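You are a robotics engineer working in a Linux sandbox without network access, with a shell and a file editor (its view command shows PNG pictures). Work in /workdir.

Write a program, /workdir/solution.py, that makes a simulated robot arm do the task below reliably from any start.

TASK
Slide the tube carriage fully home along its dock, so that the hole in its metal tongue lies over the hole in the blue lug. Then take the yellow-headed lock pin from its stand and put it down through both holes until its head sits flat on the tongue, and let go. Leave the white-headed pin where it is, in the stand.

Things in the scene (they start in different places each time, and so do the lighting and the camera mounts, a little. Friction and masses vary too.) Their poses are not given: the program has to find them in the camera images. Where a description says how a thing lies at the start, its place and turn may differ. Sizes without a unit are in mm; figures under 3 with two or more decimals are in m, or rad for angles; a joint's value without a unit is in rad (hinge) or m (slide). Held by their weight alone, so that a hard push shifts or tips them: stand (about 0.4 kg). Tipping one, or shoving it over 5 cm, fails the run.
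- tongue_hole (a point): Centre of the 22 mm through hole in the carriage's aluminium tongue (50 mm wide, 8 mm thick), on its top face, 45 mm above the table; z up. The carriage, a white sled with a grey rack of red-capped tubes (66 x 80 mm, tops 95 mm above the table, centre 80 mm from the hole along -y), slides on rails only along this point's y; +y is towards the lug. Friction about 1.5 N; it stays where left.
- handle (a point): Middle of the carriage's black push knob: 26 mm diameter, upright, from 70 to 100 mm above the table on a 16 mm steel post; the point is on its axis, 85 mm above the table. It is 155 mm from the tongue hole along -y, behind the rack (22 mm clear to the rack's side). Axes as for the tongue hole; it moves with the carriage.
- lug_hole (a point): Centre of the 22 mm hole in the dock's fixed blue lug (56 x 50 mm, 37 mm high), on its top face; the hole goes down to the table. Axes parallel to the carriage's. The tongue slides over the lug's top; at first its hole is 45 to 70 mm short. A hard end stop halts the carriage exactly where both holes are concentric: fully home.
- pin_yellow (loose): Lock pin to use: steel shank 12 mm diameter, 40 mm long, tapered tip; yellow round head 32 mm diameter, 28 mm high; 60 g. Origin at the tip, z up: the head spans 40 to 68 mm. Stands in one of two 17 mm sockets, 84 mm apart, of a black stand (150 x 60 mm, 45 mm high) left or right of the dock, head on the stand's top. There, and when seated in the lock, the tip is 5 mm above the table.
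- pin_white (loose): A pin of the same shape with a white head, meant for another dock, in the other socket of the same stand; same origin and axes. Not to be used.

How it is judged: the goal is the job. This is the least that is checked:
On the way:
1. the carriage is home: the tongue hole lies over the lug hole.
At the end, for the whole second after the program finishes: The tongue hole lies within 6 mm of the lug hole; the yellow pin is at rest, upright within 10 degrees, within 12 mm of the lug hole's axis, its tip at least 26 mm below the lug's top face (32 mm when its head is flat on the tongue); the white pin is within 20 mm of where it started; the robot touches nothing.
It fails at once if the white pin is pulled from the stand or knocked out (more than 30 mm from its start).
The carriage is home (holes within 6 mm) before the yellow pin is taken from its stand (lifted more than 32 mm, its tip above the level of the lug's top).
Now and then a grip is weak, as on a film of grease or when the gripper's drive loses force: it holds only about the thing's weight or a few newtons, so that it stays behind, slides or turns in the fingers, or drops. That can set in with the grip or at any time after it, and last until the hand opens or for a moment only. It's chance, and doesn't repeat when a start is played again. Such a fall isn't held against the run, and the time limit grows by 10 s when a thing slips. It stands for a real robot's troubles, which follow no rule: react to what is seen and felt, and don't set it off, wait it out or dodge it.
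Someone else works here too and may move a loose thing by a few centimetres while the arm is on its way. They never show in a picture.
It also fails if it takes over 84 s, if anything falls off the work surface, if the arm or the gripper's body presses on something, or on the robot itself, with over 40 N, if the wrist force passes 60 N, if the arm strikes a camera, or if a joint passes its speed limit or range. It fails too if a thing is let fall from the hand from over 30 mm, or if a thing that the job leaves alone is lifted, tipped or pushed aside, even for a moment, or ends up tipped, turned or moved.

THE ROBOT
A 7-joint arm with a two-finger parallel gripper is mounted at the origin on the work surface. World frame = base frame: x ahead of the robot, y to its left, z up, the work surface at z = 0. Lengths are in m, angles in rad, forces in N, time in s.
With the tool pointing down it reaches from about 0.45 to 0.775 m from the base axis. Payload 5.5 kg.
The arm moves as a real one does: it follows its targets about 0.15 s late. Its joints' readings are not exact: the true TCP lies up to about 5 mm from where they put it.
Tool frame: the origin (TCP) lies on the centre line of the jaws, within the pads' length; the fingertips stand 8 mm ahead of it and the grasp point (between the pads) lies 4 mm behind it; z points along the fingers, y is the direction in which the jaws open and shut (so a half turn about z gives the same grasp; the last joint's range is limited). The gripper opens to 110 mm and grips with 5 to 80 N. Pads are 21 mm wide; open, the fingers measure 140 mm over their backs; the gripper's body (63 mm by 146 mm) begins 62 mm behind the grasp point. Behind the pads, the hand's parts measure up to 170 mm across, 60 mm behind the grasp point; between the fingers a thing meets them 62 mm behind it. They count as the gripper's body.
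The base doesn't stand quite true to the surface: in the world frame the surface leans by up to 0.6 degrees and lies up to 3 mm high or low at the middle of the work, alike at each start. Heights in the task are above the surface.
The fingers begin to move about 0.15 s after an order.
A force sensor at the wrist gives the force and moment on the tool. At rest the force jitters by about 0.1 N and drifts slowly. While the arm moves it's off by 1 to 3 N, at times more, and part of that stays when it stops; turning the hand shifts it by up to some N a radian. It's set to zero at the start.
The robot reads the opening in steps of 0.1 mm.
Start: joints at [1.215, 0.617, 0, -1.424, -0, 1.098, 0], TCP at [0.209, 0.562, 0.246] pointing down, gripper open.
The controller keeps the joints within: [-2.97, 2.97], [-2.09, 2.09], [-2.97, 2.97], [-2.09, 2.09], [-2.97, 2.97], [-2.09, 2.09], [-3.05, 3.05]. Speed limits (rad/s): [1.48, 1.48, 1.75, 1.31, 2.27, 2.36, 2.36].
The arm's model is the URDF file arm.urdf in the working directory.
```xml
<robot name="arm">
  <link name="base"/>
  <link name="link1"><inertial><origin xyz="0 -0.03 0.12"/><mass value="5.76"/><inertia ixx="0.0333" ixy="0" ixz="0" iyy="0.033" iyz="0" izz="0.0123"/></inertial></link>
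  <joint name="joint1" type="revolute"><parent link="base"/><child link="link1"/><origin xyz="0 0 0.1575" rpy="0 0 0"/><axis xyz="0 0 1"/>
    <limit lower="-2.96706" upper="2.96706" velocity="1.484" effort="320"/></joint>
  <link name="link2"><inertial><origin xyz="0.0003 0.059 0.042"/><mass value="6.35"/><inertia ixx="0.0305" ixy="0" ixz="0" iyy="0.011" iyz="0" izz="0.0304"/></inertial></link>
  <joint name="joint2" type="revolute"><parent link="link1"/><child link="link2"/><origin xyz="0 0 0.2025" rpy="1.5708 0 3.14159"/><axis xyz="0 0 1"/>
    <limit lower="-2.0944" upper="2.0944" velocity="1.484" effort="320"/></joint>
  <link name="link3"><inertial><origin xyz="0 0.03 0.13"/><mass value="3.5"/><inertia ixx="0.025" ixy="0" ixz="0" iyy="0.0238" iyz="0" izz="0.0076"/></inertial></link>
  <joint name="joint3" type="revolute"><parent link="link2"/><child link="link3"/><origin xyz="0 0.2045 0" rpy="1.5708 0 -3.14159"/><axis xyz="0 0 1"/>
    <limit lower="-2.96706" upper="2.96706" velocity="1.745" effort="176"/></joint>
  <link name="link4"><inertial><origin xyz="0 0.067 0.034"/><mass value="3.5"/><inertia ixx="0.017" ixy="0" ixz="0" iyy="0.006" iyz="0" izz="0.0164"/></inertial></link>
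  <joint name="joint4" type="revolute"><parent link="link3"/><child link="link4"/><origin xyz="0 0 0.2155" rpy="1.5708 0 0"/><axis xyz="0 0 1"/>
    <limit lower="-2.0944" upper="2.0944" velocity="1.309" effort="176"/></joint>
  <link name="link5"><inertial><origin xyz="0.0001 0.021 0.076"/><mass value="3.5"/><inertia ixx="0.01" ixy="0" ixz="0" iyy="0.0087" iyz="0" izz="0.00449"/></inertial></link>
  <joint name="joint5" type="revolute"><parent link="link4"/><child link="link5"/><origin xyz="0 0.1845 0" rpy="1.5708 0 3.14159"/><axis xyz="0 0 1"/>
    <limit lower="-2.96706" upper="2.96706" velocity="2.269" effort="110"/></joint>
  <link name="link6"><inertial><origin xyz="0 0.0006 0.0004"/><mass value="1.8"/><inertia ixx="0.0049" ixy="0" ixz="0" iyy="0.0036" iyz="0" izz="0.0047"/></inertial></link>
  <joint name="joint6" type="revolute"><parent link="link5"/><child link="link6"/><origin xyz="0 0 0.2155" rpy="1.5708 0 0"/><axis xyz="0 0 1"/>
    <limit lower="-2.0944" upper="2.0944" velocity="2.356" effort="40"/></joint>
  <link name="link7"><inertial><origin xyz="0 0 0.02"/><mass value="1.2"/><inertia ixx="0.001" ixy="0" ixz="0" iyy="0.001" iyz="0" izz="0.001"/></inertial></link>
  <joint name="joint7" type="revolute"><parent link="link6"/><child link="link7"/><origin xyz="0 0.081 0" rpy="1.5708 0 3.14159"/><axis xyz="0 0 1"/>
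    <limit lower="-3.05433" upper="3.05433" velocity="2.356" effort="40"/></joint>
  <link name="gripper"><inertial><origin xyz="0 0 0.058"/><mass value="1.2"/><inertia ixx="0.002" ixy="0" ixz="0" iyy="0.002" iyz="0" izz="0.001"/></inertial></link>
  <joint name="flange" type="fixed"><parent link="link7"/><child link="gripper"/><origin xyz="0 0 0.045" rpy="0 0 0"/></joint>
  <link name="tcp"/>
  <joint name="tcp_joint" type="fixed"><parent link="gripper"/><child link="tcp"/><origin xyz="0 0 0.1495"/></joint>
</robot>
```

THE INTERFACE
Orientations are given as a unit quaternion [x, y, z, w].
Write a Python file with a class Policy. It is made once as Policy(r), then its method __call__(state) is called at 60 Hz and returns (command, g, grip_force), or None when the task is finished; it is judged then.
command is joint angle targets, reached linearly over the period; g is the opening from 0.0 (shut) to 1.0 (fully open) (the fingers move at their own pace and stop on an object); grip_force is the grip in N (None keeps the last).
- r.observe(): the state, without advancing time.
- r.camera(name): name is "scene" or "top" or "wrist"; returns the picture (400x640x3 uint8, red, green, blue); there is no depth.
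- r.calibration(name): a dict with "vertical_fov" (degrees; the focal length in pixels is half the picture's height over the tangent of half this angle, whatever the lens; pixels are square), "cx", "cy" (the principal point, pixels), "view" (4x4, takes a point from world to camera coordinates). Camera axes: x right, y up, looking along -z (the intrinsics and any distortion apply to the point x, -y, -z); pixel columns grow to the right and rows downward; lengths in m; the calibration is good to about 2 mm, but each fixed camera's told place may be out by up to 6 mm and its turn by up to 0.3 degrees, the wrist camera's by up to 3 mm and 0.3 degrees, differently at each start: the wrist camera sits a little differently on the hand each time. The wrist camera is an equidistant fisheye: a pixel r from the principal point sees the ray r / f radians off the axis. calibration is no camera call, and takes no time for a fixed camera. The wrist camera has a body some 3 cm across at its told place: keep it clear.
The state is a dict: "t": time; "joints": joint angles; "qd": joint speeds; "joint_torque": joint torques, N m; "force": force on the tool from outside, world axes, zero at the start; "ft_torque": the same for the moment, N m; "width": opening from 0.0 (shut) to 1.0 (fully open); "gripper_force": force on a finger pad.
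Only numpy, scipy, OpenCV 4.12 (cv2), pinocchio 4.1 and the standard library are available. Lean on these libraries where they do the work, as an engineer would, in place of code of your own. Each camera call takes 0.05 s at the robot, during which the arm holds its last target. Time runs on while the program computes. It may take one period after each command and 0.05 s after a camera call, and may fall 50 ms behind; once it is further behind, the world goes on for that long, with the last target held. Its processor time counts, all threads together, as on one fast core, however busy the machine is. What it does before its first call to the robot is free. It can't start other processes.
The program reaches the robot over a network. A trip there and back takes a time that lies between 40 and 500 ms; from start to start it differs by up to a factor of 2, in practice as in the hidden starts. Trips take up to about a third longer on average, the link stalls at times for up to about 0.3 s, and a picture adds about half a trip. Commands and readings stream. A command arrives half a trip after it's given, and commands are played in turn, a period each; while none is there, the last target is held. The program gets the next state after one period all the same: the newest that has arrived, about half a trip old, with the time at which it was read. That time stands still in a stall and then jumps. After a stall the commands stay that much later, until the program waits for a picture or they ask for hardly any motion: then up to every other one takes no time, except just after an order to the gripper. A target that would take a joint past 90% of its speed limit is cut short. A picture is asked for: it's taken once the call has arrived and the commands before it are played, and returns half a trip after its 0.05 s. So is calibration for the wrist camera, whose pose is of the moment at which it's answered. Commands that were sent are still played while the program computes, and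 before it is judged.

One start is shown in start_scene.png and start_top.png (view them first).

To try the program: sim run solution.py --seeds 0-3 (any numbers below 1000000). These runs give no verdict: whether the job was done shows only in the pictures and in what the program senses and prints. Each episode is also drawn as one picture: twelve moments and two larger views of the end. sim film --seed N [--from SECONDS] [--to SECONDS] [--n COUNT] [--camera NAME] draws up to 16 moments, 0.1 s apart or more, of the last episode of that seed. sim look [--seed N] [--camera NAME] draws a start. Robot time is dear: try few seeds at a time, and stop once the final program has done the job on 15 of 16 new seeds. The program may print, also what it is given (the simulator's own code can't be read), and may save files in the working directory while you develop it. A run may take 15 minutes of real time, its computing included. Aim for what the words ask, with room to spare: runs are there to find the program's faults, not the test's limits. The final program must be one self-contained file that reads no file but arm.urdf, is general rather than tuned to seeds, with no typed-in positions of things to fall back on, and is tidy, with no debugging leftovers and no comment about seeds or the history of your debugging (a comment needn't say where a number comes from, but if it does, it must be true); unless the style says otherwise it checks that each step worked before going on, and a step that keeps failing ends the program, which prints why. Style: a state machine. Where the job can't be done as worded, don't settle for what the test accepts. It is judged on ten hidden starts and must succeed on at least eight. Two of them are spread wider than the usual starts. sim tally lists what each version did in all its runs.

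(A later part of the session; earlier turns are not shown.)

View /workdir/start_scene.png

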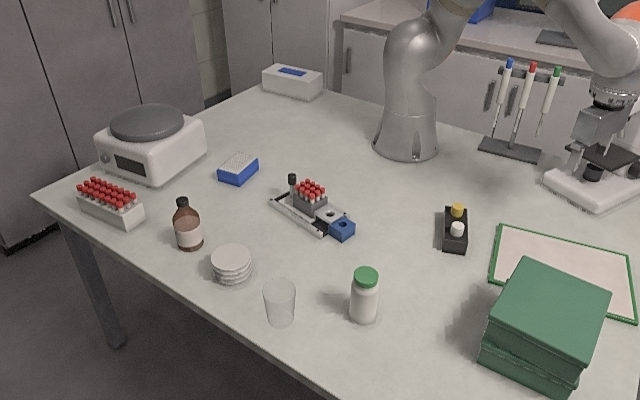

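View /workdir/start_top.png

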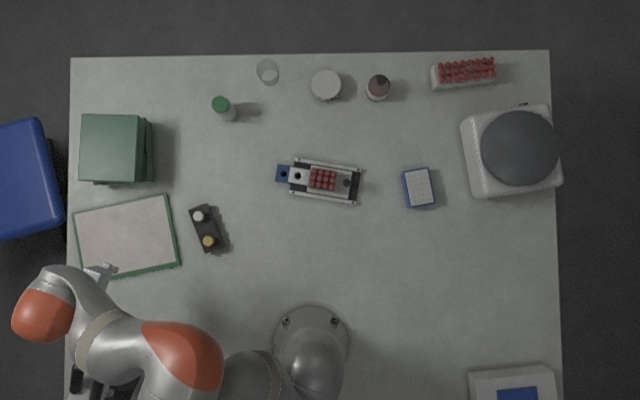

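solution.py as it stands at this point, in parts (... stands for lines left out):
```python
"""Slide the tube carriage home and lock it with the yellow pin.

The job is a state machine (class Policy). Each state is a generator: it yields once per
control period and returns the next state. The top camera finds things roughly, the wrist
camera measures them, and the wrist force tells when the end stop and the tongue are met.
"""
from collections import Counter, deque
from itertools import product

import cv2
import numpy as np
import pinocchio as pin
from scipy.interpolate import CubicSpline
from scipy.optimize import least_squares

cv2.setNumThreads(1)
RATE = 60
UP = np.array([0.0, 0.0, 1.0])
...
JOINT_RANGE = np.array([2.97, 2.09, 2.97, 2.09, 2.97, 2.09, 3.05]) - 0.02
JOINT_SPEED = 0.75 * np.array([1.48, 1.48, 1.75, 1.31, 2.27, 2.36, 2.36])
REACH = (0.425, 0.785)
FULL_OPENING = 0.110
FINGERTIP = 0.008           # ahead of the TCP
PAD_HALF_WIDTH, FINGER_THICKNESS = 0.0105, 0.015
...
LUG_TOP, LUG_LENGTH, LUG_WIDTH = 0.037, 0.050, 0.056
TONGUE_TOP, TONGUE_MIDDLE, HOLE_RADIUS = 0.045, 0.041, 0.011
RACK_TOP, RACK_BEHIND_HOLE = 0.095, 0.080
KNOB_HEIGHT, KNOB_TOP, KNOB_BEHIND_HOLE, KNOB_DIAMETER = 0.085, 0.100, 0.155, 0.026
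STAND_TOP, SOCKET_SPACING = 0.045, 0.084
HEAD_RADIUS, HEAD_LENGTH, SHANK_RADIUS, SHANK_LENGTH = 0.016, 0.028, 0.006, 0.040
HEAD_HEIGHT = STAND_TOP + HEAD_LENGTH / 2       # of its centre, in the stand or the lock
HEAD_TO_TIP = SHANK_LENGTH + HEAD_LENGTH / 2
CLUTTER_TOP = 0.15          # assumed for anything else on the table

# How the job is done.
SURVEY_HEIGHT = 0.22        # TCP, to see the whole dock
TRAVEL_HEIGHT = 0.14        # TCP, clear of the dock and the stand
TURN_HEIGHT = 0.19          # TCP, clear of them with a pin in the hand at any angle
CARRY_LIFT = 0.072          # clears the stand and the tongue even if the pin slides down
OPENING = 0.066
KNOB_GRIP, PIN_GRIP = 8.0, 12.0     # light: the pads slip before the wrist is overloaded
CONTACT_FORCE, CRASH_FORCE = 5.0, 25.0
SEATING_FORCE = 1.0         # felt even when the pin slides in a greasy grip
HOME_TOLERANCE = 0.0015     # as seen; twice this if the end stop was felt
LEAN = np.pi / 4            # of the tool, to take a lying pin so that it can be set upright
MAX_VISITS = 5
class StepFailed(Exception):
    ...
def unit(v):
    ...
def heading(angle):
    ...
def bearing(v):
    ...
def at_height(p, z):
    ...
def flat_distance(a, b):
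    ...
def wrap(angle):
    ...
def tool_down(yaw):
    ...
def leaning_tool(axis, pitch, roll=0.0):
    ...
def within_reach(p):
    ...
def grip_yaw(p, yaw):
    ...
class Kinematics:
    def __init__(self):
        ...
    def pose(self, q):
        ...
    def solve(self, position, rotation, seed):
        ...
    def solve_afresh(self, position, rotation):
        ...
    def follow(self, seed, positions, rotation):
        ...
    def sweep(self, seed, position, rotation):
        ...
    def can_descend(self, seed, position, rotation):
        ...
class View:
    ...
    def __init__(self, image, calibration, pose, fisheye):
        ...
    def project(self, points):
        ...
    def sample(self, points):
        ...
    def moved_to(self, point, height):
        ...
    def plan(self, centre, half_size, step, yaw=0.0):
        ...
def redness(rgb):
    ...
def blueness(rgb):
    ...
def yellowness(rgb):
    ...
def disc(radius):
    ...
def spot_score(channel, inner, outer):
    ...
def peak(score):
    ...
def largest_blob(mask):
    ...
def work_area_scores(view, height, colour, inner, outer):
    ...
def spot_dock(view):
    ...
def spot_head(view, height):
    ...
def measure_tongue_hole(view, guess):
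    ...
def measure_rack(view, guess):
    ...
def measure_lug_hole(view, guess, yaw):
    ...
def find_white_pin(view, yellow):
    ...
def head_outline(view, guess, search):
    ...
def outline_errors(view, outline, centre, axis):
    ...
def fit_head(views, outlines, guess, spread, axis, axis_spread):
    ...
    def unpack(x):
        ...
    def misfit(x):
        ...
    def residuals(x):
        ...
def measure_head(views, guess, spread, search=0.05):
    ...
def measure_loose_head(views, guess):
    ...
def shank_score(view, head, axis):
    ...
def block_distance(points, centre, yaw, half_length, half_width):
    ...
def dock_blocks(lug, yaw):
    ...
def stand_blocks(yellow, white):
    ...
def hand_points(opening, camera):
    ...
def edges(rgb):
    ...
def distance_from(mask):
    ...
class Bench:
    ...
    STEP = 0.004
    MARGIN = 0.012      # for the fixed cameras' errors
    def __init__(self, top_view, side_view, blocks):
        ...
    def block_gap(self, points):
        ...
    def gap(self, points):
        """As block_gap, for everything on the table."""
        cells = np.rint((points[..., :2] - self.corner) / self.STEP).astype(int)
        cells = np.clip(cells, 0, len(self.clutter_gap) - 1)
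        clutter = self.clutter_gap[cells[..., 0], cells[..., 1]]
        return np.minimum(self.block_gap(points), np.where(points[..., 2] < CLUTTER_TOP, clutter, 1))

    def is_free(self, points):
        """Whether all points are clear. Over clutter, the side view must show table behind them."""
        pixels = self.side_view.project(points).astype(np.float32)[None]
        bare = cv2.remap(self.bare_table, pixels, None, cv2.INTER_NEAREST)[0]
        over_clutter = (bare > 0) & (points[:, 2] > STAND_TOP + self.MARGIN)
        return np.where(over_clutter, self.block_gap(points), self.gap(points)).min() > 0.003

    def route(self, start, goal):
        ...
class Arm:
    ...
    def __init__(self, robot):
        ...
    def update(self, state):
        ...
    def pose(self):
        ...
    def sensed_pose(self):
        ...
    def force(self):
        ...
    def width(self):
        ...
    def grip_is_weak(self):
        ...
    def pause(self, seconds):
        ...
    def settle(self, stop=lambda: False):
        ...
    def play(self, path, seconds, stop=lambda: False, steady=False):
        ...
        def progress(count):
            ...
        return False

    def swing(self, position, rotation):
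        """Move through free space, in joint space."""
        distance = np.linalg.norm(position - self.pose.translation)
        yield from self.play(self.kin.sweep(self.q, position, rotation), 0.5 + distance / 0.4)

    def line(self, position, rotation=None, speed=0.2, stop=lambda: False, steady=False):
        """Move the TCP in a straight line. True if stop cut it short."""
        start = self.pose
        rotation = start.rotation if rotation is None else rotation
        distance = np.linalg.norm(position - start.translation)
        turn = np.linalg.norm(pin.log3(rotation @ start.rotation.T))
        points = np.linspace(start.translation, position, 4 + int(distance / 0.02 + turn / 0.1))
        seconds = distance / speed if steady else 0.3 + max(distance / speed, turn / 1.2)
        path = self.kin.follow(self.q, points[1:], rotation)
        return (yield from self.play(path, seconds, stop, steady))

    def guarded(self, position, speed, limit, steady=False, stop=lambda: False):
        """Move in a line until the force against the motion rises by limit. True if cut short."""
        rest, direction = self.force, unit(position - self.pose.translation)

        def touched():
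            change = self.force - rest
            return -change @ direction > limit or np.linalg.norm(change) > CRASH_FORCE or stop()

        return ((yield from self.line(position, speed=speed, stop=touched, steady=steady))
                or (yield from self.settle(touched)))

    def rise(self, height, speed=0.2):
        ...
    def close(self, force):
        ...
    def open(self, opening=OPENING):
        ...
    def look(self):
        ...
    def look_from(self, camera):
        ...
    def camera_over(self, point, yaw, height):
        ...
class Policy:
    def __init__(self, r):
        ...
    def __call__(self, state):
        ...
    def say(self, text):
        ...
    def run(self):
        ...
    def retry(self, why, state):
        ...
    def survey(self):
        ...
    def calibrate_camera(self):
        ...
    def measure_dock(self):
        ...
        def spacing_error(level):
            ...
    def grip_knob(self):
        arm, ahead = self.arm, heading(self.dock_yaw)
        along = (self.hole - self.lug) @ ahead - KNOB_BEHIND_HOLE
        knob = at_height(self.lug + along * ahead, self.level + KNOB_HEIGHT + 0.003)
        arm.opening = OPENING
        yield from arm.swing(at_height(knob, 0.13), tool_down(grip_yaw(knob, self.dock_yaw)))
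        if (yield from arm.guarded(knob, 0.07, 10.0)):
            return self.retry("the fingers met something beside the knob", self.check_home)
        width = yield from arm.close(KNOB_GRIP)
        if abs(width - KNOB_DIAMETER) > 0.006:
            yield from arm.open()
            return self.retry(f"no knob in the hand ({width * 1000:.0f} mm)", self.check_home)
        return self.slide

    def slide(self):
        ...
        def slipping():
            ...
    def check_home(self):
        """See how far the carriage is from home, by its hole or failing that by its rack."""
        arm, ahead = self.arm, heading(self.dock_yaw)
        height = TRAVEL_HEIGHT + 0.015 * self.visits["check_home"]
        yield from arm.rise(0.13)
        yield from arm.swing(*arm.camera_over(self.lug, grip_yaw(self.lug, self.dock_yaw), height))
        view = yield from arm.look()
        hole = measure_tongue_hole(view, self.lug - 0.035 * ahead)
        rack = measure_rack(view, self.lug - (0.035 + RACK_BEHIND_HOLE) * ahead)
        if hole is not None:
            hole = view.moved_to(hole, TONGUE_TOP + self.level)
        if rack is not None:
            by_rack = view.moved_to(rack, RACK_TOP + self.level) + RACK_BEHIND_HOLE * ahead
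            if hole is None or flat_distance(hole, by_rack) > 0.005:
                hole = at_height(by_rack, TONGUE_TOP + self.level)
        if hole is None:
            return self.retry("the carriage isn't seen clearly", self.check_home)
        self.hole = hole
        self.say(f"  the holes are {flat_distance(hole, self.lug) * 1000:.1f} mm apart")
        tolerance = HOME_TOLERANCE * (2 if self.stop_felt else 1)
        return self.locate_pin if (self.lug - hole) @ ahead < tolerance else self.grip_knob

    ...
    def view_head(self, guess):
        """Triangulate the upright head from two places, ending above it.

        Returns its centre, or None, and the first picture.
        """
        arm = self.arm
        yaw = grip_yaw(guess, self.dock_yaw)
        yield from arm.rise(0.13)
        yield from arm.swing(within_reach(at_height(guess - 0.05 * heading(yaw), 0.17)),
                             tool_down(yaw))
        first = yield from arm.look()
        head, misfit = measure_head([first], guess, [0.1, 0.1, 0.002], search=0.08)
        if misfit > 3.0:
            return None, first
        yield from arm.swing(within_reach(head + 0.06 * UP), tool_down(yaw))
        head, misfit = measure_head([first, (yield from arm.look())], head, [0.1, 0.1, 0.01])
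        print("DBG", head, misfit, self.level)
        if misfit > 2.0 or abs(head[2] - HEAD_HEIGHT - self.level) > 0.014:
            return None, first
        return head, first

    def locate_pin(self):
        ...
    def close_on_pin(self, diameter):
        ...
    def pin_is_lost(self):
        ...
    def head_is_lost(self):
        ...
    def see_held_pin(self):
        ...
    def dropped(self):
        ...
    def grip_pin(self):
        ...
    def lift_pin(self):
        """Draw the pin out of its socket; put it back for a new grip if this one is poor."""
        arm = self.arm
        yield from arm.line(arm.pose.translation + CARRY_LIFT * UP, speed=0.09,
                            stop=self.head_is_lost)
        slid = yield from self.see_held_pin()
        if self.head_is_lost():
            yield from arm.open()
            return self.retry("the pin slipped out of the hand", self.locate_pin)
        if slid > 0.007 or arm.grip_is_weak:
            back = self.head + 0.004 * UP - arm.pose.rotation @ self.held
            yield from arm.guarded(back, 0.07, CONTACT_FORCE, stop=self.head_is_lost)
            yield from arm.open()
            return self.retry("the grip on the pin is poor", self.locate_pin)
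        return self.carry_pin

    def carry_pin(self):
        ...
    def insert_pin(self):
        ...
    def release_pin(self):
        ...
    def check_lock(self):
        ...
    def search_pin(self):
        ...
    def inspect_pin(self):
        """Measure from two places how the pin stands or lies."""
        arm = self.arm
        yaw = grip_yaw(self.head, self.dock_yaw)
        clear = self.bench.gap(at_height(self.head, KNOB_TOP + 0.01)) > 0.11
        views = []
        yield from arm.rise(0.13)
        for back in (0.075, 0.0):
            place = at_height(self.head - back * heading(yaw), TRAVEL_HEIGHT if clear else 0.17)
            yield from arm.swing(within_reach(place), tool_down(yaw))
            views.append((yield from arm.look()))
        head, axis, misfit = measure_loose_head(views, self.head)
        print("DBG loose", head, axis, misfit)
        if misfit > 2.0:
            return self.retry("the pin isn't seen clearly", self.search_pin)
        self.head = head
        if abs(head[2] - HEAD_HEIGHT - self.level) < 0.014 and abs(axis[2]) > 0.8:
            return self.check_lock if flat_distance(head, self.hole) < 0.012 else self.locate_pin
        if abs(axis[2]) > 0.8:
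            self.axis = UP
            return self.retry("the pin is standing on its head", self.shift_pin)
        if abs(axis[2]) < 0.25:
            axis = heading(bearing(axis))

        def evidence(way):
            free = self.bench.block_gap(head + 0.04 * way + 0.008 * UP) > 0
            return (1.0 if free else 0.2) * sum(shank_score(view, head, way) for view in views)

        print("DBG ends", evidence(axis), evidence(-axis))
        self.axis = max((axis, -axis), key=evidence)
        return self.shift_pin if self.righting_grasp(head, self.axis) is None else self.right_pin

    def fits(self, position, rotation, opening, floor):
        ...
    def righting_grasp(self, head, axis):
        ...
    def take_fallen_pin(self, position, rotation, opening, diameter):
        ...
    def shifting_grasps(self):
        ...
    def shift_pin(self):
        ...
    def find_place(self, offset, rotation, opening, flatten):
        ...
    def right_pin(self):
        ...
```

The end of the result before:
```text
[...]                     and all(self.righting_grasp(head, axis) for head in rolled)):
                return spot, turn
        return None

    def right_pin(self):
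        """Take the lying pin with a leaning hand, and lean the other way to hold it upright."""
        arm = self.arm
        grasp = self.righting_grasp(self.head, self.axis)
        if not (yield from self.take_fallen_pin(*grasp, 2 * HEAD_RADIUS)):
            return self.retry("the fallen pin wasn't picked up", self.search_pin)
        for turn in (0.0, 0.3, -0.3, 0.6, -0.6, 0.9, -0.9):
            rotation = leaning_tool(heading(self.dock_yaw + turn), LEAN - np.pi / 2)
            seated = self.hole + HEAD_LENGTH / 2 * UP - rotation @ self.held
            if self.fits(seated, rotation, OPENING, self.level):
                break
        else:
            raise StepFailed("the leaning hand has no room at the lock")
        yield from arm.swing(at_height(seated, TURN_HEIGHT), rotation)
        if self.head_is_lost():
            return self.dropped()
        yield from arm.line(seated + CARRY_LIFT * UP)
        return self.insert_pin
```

```bash
cd /workdir; python3 - <<'E'
import re
s=open('solution.py').read()
def rep(a,b):
    global s
    assert s.count(a)==1,(s.count(a),a); s=s.replace(a,b)
s=''.join(l for l in s.splitlines(True) if '"DBG' not in l)
rep("slid > 0.007","slid > 0.004")
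rep("TRAVEL_HEIGHT = 0.14        # TCP, clear of the dock and the stand\n","NEAR_LOOK, FAR_LOOK = 0.14, 0.17    # TCP heights, to measure a hole or a pin\nCLEAR_HEIGHT = 0.13         # TCP, clear of the dock and the stand\n")
s=s.replace("rise(0.13)","rise(CLEAR_HEIGHT)").replace("TRAVEL_HEIGHT if clear else 0.17","NEAR_LOOK if clear else FAR_LOOK").replace("TRAVEL_HEIGHT","NEAR_LOOK").replace("heading(yaw), 0.17))","heading(yaw), FAR_LOOK))")
rep("        yield from arm.swing(at_height(knob, 0.13), tool_down(grip_yaw(knob, self.dock_yaw)))","        rotation = tool_down(grip_yaw(knob, self.dock_yaw))\n        yield from arm.swing(at_height(knob, CLEAR_HEIGHT), rotation)")
i=s.index("    def line(self"); j=s.index("    def guarded(")
s=s[:i]+'''    def line(self, position, speed=0.2, stop=lambda: False, steady=False):
        """Move the TCP in a straight line. True if stop cut it short."""
        start = self.pose
        distance = np.linalg.norm(position - start.translation)
        points = np.linspace(start.translation, position, 4 + int(distance / 0.02))
        path = self.kin.follow(self.q, points[1:], start.rotation)
        return (yield from self.play(path, distance / speed + (0 if steady else 0.3), stop, steady))

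'''+s[j:]
rep('''measures them, and the wrist force tells when the end stop and the tongue are met.
''','''measures them, and the wrist force tells when the end stop and the tongue are met.

survey > calibrate_camera > measure_dock > grip_knob > slide > check_home > locate_pin >
grip_pin > lift_pin > carry_pin > insert_pin > release_pin > check_lock
After a drop: search_pin > inspect_pin > (shift_pin > inspect_pin >) right_pin > insert_pin
''')
rep("        return np.minimum(self.block_gap(points), np.where(points[..., 2] < CLUTTER_TOP, clutter, 1))","        clutter = np.where(points[..., 2] < CLUTTER_TOP, clutter, 1.0)\n        return np.minimum(self.block_gap(points), clutter)")
rep('"""Whether all points are clear. Over clutter, the side view must show table behind them."""','"""Whether all points are clear. Over clutter, the side view must show bare table."""')
open('solution.py','w').write(s)
E
awk 'length>100{print FILENAME":"FNR": "length}' solution.py; grep -n "print(" solution.py; sed -n 1,62p solution.py; python3 -c "import solution"; sim run solution.py --seeds 200-207 | grep -vE "s  (survey|calibrate_camera|measure_dock|slide|check_home|grip_pin|lift_pin|carry_pin|release_pin|check_lock|grip_knob|locate_pin|insert_pin)$|printed"
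```

```text
715:        print(f"{self.arm.state['t']:5.1f} s  {text}")
"""Slide the tube carriage home and lock it with the yellow pin.

The job is a state machine (class Policy). Each state is a generator: it yields once per
control period and returns the next state. The top camera finds things roughly, the wrist
camera measures them, and the wrist force tells when the end stop and the tongue are met.

survey > calibrate_camera > measure_dock > grip_knob > slide > check_home > locate_pin >
grip_pin > lift_pin > carry_pin > insert_pin > release_pin > check_lock
After a drop: search_pin > inspect_pin > (shift_pin > inspect_pin >) right_pin > insert_pin
"""
from collections import Counter, deque
from itertools import product

import cv2
import numpy as np
import pinocchio as pin
from scipy.interpolate import CubicSpline
from scipy.optimize import least_squares

cv2.setNumThreads(1)

RATE = 60
UP = np.array([0.0, 0.0, 1.0])

# The robot.
JOINT_RANGE = np.array([2.97, 2.09, 2.97, 2.09, 2.97, 2.09, 3.05]) - 0.02
JOINT_SPEED = 0.75 * np.array([1.48, 1.48, 1.75, 1.31, 2.27, 2.36, 2.36])
REACH = (0.425, 0.785)
FULL_OPENING = 0.110
FINGERTIP = 0.008           # ahead of the TCP
PAD_HALF_WIDTH, FINGER_THICKNESS = 0.0105, 0.015

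# The things; heights are above the table.
LUG_TOP, LUG_LENGTH, LUG_WIDTH = 0.037, 0.050, 0.056
TONGUE_TOP, TONGUE_MIDDLE, HOLE_RADIUS = 0.045, 0.041, 0.011
RACK_TOP, RACK_BEHIND_HOLE = 0.095, 0.080
KNOB_HEIGHT, KNOB_TOP, KNOB_BEHIND_HOLE, KNOB_DIAMETER = 0.085, 0.100, 0.155, 0.026
STAND_TOP, SOCKET_SPACING = 0.045, 0.084
HEAD_RADIUS, HEAD_LENGTH, SHANK_RADIUS, SHANK_LENGTH = 0.016, 0.028, 0.006, 0.040
HEAD_HEIGHT = STAND_TOP + HEAD_LENGTH / 2       # of its centre, in the stand or the lock
HEAD_TO_TIP = SHANK_LENGTH + HEAD_LENGTH / 2
CLUTTER_TOP = 0.15          # assumed for anything else on the table

# How the job is done.
SURVEY_HEIGHT = 0.22        # TCP, to see the whole dock
NEAR_LOOK, FAR_LOOK = 0.14, 0.17    # TCP heights, to measure a hole or a pin
CLEAR_HEIGHT = 0.13         # TCP, clear of the dock and the stand
TURN_HEIGHT = 0.19          # TCP, clear of them with a pin in the hand at any angle
CARRY_LIFT = 0.072          # clears the stand and the tongue even if the pin slides down
OPENING = 0.066
KNOB_GRIP, PIN_GRIP = 8.0, 12.0     # light: the pads slip before the wrist is overloaded
CONTACT_FORCE, CRASH_FORCE = 5.0, 25.0
SEATING_FORCE = 1.0         # felt even when the pin slides in a greasy grip
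HOME_TOLERANCE = 0.0015     # as seen; twice this if the end stop was felt
LEAN = np.pi / 4            # of the tool, to take a lying pin so that it can be set upright
MAX_VISITS = 5


class StepFailed(Exception):
    """The job can't go on; the message says why."""


seed 200: ran (39.03 s)
  peaks (forces smoothed over 0.04 s; joint_speed as a share of its limit): {'wrist_N': 25.97, 'joint_speed': 0.74}
      8.1 s    the carriage is 63.4 mm short
     18.0 s    the holes are 0.3 mm apart
     37.1 s    the head is 1.4 mm off the axis and -1.6 mm from the height at which it touched
     37.1 s  done: the carriage is home and the yellow pin is seated
seed 201: ran (35.77 s, 0.05 s of it while the program computed)
  peaks (forces smoothed over 0.04 s; joint_speed as a share of its limit): {'wrist_N': 23.16, 'joint_speed': 0.74}
      7.3 s    the carriage is 69.7 mm short
     15.3 s    the holes are 0.9 mm apart
     34.1 s    the head is 0.5 mm off the axis and -0.8 mm from the height at which it touched
     34.1 s  done: the carriage is home and the yellow pin is seated
seed 202: ran (41.42 s, 0.07 s of it while the program computed)
  peaks (forces smoothed over 0.04 s; joint_speed as a share of its limit): {'wrist_N': 25.42, 'joint_speed': 0.75}
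      7.9 s    the carriage is 52.8 mm short
     17.5 s    the holes are 0.7 mm apart
     39.5 s    the head is 1.2 mm off the axis and -1.8 mm from the height at which it touched
     39.5 s  done: the carriage is home and the yellow pin is seated
seed 203: ran (41.27 s, 0.05 s of it while the program computed)
  peaks (forces smoothed over 0.04 s; joint_speed as a share of its limit): {'wrist_N': 20.9, 'joint_speed': 0.74}
      8.5 s    the carriage is 66.6 mm short
     18.4 s    the holes are 0.8 mm apart
     39.3 s    the head is 0.8 mm off the axis and -1.8 mm from the height at which it touched
     39.3 s  done: the carriage is home and the yellow pin is seated
seed 204: ran (39.97 s)
  peaks (forces smoothed over 0.04 s; joint_speed as a share of its limit): {'wrist_N': 23.59, 'joint_speed': 0.74}
      8.0 s    the carriage is 55.4 mm short
     17.9 s    the holes are 1.2 mm apart
     38.1 s    the head is 1.6 mm off the axis and -1.7 mm from the height at which it touched
     38.1 s  done: the carriage is home and the yellow pin is seated
seed 205: ran (38.34 s)
  peaks (forces smoothed over 0.04 s; joint_speed as a share of its limit): {'wrist_N': 25.2, 'joint_speed': 0.74}
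      8.2 s    the carriage is 61.3 mm short
     16.8 s    the holes are 0.3 mm apart
     36.4 s    the head is 1.3 mm off the axis and -2.2 mm from the height at which it touched
     36.4 s  done: the carriage is home and the yellow pin is seated
seed 206: ran (42.82 s, 0.06 s of it while the program computed)
  peaks (forces smoothed over 0.04 s; joint_speed as a share of its limit): {'wrist_N': 23.96, 'joint_speed': 0.74}
      8.2 s    the carriage is 54.8 mm short
     18.1 s    the holes are 0.5 mm apart
     40.9 s    the head is 1.5 mm off the axis and -1.3 mm from the height at which it touched
     40.9 s  done: the carriage is home and the yellow pin is seated
seed 207: ran (37.99 s, 0.06 s of it while the program computed)
  peaks (forces smoothed over 0.04 s; joint_speed as a share of its limit): {'wrist_N': 26.83, 'joint_speed': 0.74}
      7.2 s    the carriage is 69.1 mm short
     15.3 s    the holes are 0.7 mm apart
     36.3 s    the head is 1.3 mm off the axis and -2.3 mm from the height at which it touched
     36.3 s  done: the carriage is home and the yellow pin is seated
seed 200 drawn, picture: /workdir/pics/film_44_200.png
seed 201 drawn, picture: /workdir/pics/film_44_201.png
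seed 202 drawn, picture: /workdir/pics/film_44_202.png
seed 203 drawn, picture: /workdir/pics/film_44_203.png
seed 204 drawn, picture: /workdir/pics/film_44_204.png
seed 205 drawn, picture: /workdir/pics/film_44_205.png
seed 206 drawn, picture: /workdir/pics/film_44_206.png
seed 207 drawn, picture: /workdir/pics/film_44_207.png
8 run
```

```bash
cd /workdir; sim run solution.py --seeds 208-215 | grep -vE "s  (survey|calibrate_camera|measure_dock|slide|check_home|grip_pin|lift_pin|carry_pin|release_pin|check_lock|grip_knob|locate_pin|insert_pin)$|printed|drawn"; sim tally; python3 -c "
import cv2,glob,numpy as np
I=[cv2.imread(sorted(glob.glob(f'pics/film_*_{s}.png'))[-1])[675:] for s in range(200,216)]
I=[np.hstack([cv2.resize(i[170:340,230:410],(240,226)),cv2.resize(i[30:330,720:1120],(260,226))]) for i in I]
cv2.imwrite('m.png',np.vstack([np.hstack(I[i:i+4]) for i in range(0,16,4)]))"
```

View /workdir/m.png

```text
seed 208: ran (40.33 s)
  peaks (forces smoothed over 0.04 s; joint_speed as a share of its limit): {'wrist_N': 25.02, 'joint_speed': 0.74}
      8.0 s    the carriage is 47.3 mm short
     16.3 s    the holes are 0.9 mm apart
     38.4 s    the head is 0.7 mm off the axis and -0.5 mm from the height at which it touched
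     38.4 s  done: the carriage is home and the yellow pin is seated
seed 209: ran (38.39 s, 0.06 s of it while the program computed)
  peaks (forces smoothed over 0.04 s; joint_speed as a share of its limit): {'wrist_N': 19.4, 'joint_speed': 0.74}
      7.5 s    the carriage is 58.1 mm short
     15.2 s    the holes are 0.5 mm apart
     36.7 s    the head is 1.3 mm off the axis and -2.4 mm from the height at which it touched
     36.7 s  done: the carriage is home and the yellow pin is seated
seed 210: ran (41.58 s)
  peaks (forces smoothed over 0.04 s; joint_speed as a share of its limit): {'wrist_N': 27.83, 'joint_speed': 0.74}
      7.9 s    the carriage is 58.4 mm short
     17.4 s    the holes are 0.8 mm apart
     39.7 s    the head is 1.5 mm off the axis and -2.7 mm from the height at which it touched
     39.7 s  done: the carriage is home and the yellow pin is seated
seed 211: ran (36.22 s, 0.05 s of it while the program computed)
  peaks (forces smoothed over 0.04 s; joint_speed as a share of its limit): {'wrist_N': 21.12, 'joint_speed': 0.74}
      7.5 s    the carriage is 64.5 mm short
     15.6 s    the holes are 0.6 mm apart
     34.5 s    the head is 0.9 mm off the axis and -1.4 mm from the height at which it touched
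     34.5 s  done: the carriage is home and the yellow pin is seated
seed 212: ran (39.12 s)
  peaks (forces smoothed over 0.04 s; joint_speed as a share of its limit): {'wrist_N': 22.82, 'joint_speed': 0.74}
      7.5 s    the carriage is 63.2 mm short
     16.9 s    the holes are 1.2 mm apart
     37.4 s    the head is 1.5 mm off the axis and -1.2 mm from the height at which it touched
     37.4 s  done: the carriage is home and the yellow pin is seated
seed 213: ran (34.93 s)
  peaks (forces smoothed over 0.04 s; joint_speed as a share of its limit): {'wrist_N': 23.79, 'joint_speed': 0.74}
      7.5 s    the carriage is 48.3 mm short
     15.2 s    the holes are 1.1 mm apart
     33.2 s    the head is 1.0 mm off the axis and -1.8 mm from the height at which it touched
     33.2 s  done: the carriage is home and the yellow pin is seated
seed 214: ran (40.68 s, 0.06 s of it while the program computed)
  peaks (forces smoothed over 0.04 s; joint_speed as a share of its limit): {'wrist_N': 23.45, 'joint_speed': 0.74}
      7.6 s    the carriage is 49.3 mm short
     17.1 s    the holes are 0.2 mm apart
     38.9 s    the head is 0.8 mm off the axis and -1.1 mm from the height at which it touched
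     38.9 s  done: the carriage is home and the yellow pin is seated
seed 215: ran (41.71 s, 0.05 s of it while the program computed)
  peaks (forces smoothed over 0.04 s; joint_speed as a share of its limit): {'wrist_N': 25.81, 'joint_speed': 0.74}
      8.3 s    the carriage is 69.7 mm short
     18.3 s    the holes are 1.4 mm apart
     39.8 s    the head is 1.6 mm off the axis and +0.7 mm from the height at which it touched
     39.8 s  done: the carriage is home and the yellow pin is seated
8 run
version 1, probe.py: 2 runs, on seeds 0-1; peak wrist force 0 N, highest fall 0 mm, largest shift of a thing to be left alone 0 mm
version 2, base.py: 3 runs, on seeds 0-2; peak wrist force 1 N, highest fall 0 mm, largest shift of a thing to be left alone 0 mm
version 3, dev.py: 3 runs, on seeds 0-2; peak wrist force 42 N, highest fall 0 mm, largest shift of a thing to be left alone 0 mm
version 4, dev.py: 8 runs, on seeds 3-10; peak wrist force 27 N, highest fall 0 mm, largest shift of a thing to be left alone 0 mm
version 5, dev.py: 3 runs, on seeds 2-4; peak wrist force 22 N, highest fall 66 mm, largest shift of a thing to be left alone 0 mm
version 6, dev.py: 4 runs, on seeds 2-5; peak wrist force 30 N, highest fall 111 mm, largest shift of a thing to be left alone 0 mm
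version 7, dev.py: 3 runs, on seeds 3-5; peak wrist force 31 N, highest fall 64 mm, largest shift of a thing to be left alone 0 mm
version 8, dev.py: 3 runs, on seeds 3-4,11; peak wrist force 23 N, highest fall 57 mm, largest shift of a thing to be left alone 0 mm
version 9, dev.py: 4 runs, on seeds 102-103,108,132; peak wrist force 56 N, highest fall 0 mm, largest shift of a thing to be left alone 0 mm
version 10, dev.py: 3 runs, on seeds 102,117,132; peak wrist force 26 N, highest fall 0 mm, largest shift of a thing to be left alone 0 mm
version 11, solution.py as it stands: 16 runs, on seeds 200-215; peak wrist force 28 N, highest fall 0 mm, largest shift of a thing to be left alone 0 mm
```

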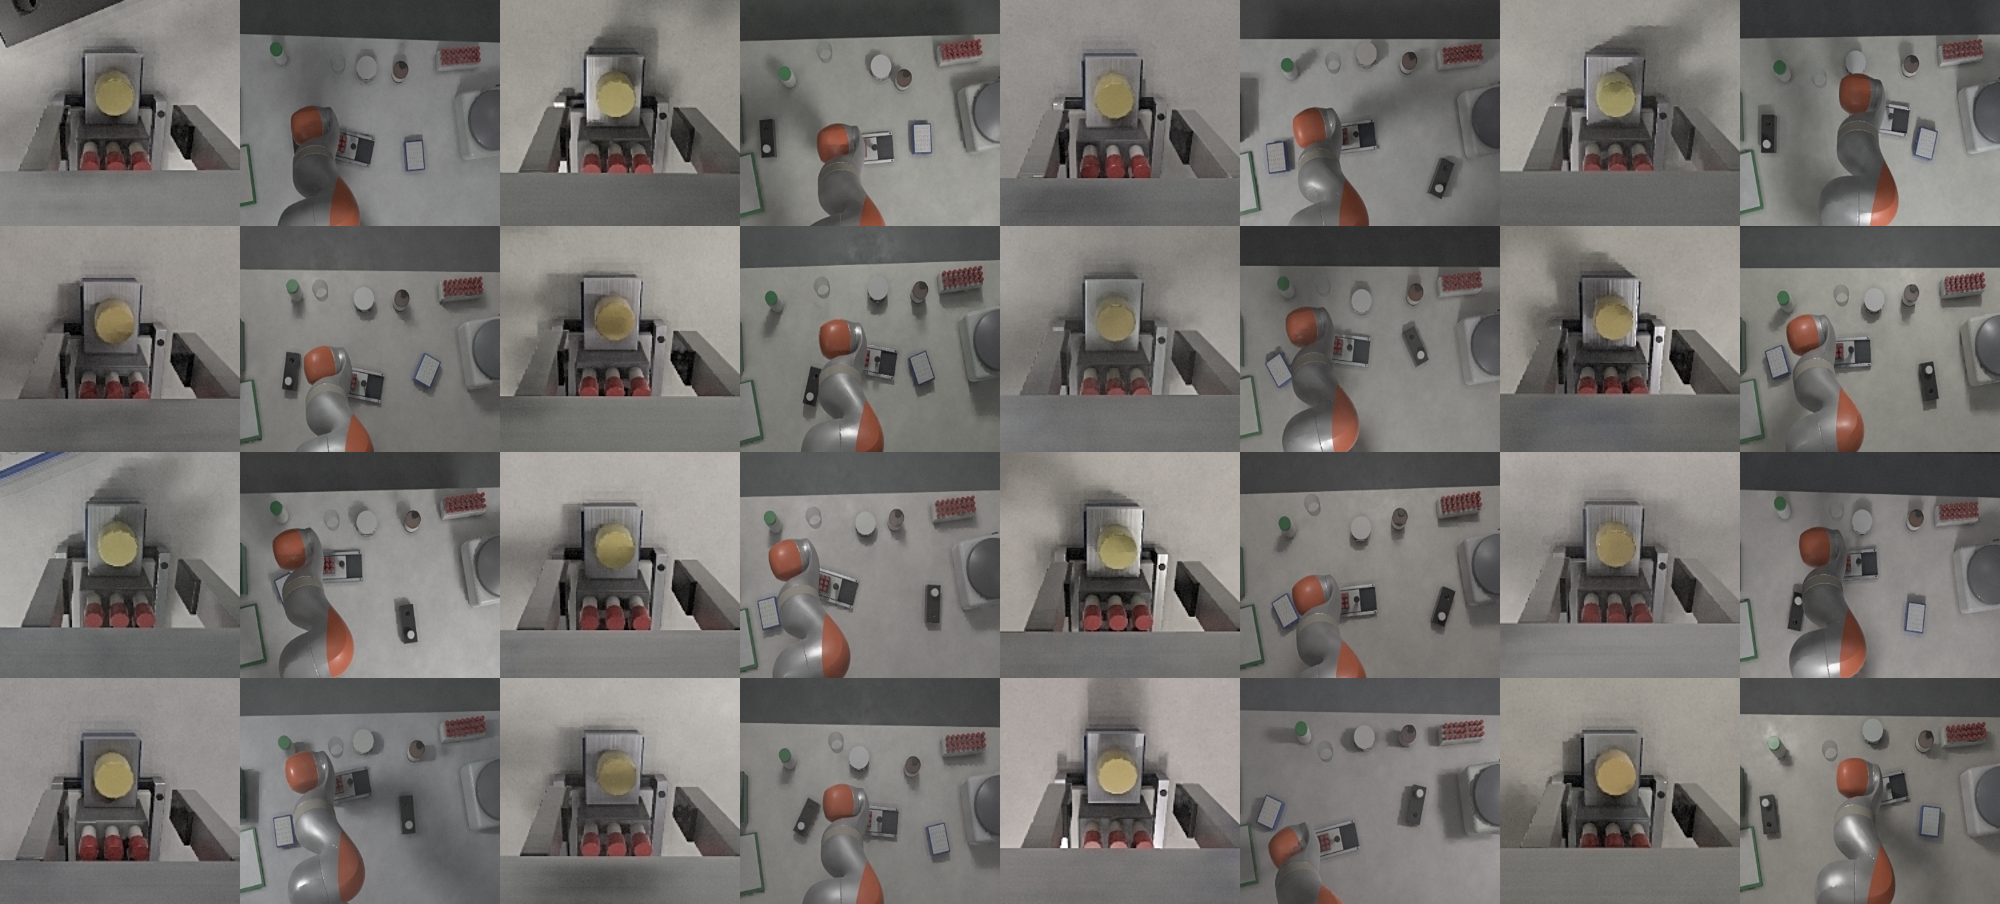

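```bash
cd /workdir; rm -rf d tops __pycache__ an.py base.py dev.py log.py mont.py plan.py probe.py show.py v1.py *.txt m.png m0.png m1.png; ls; sim tally | tail -1
```

```text
arm.urdf
pics
solution.py
start_scene.png
start_top.png
version 11, solution.py as it stands: 16 runs, on seeds 200-215; peak wrist force 28 N, highest fall 0 mm, largest shift of a thing to be left alone 0 mm
```

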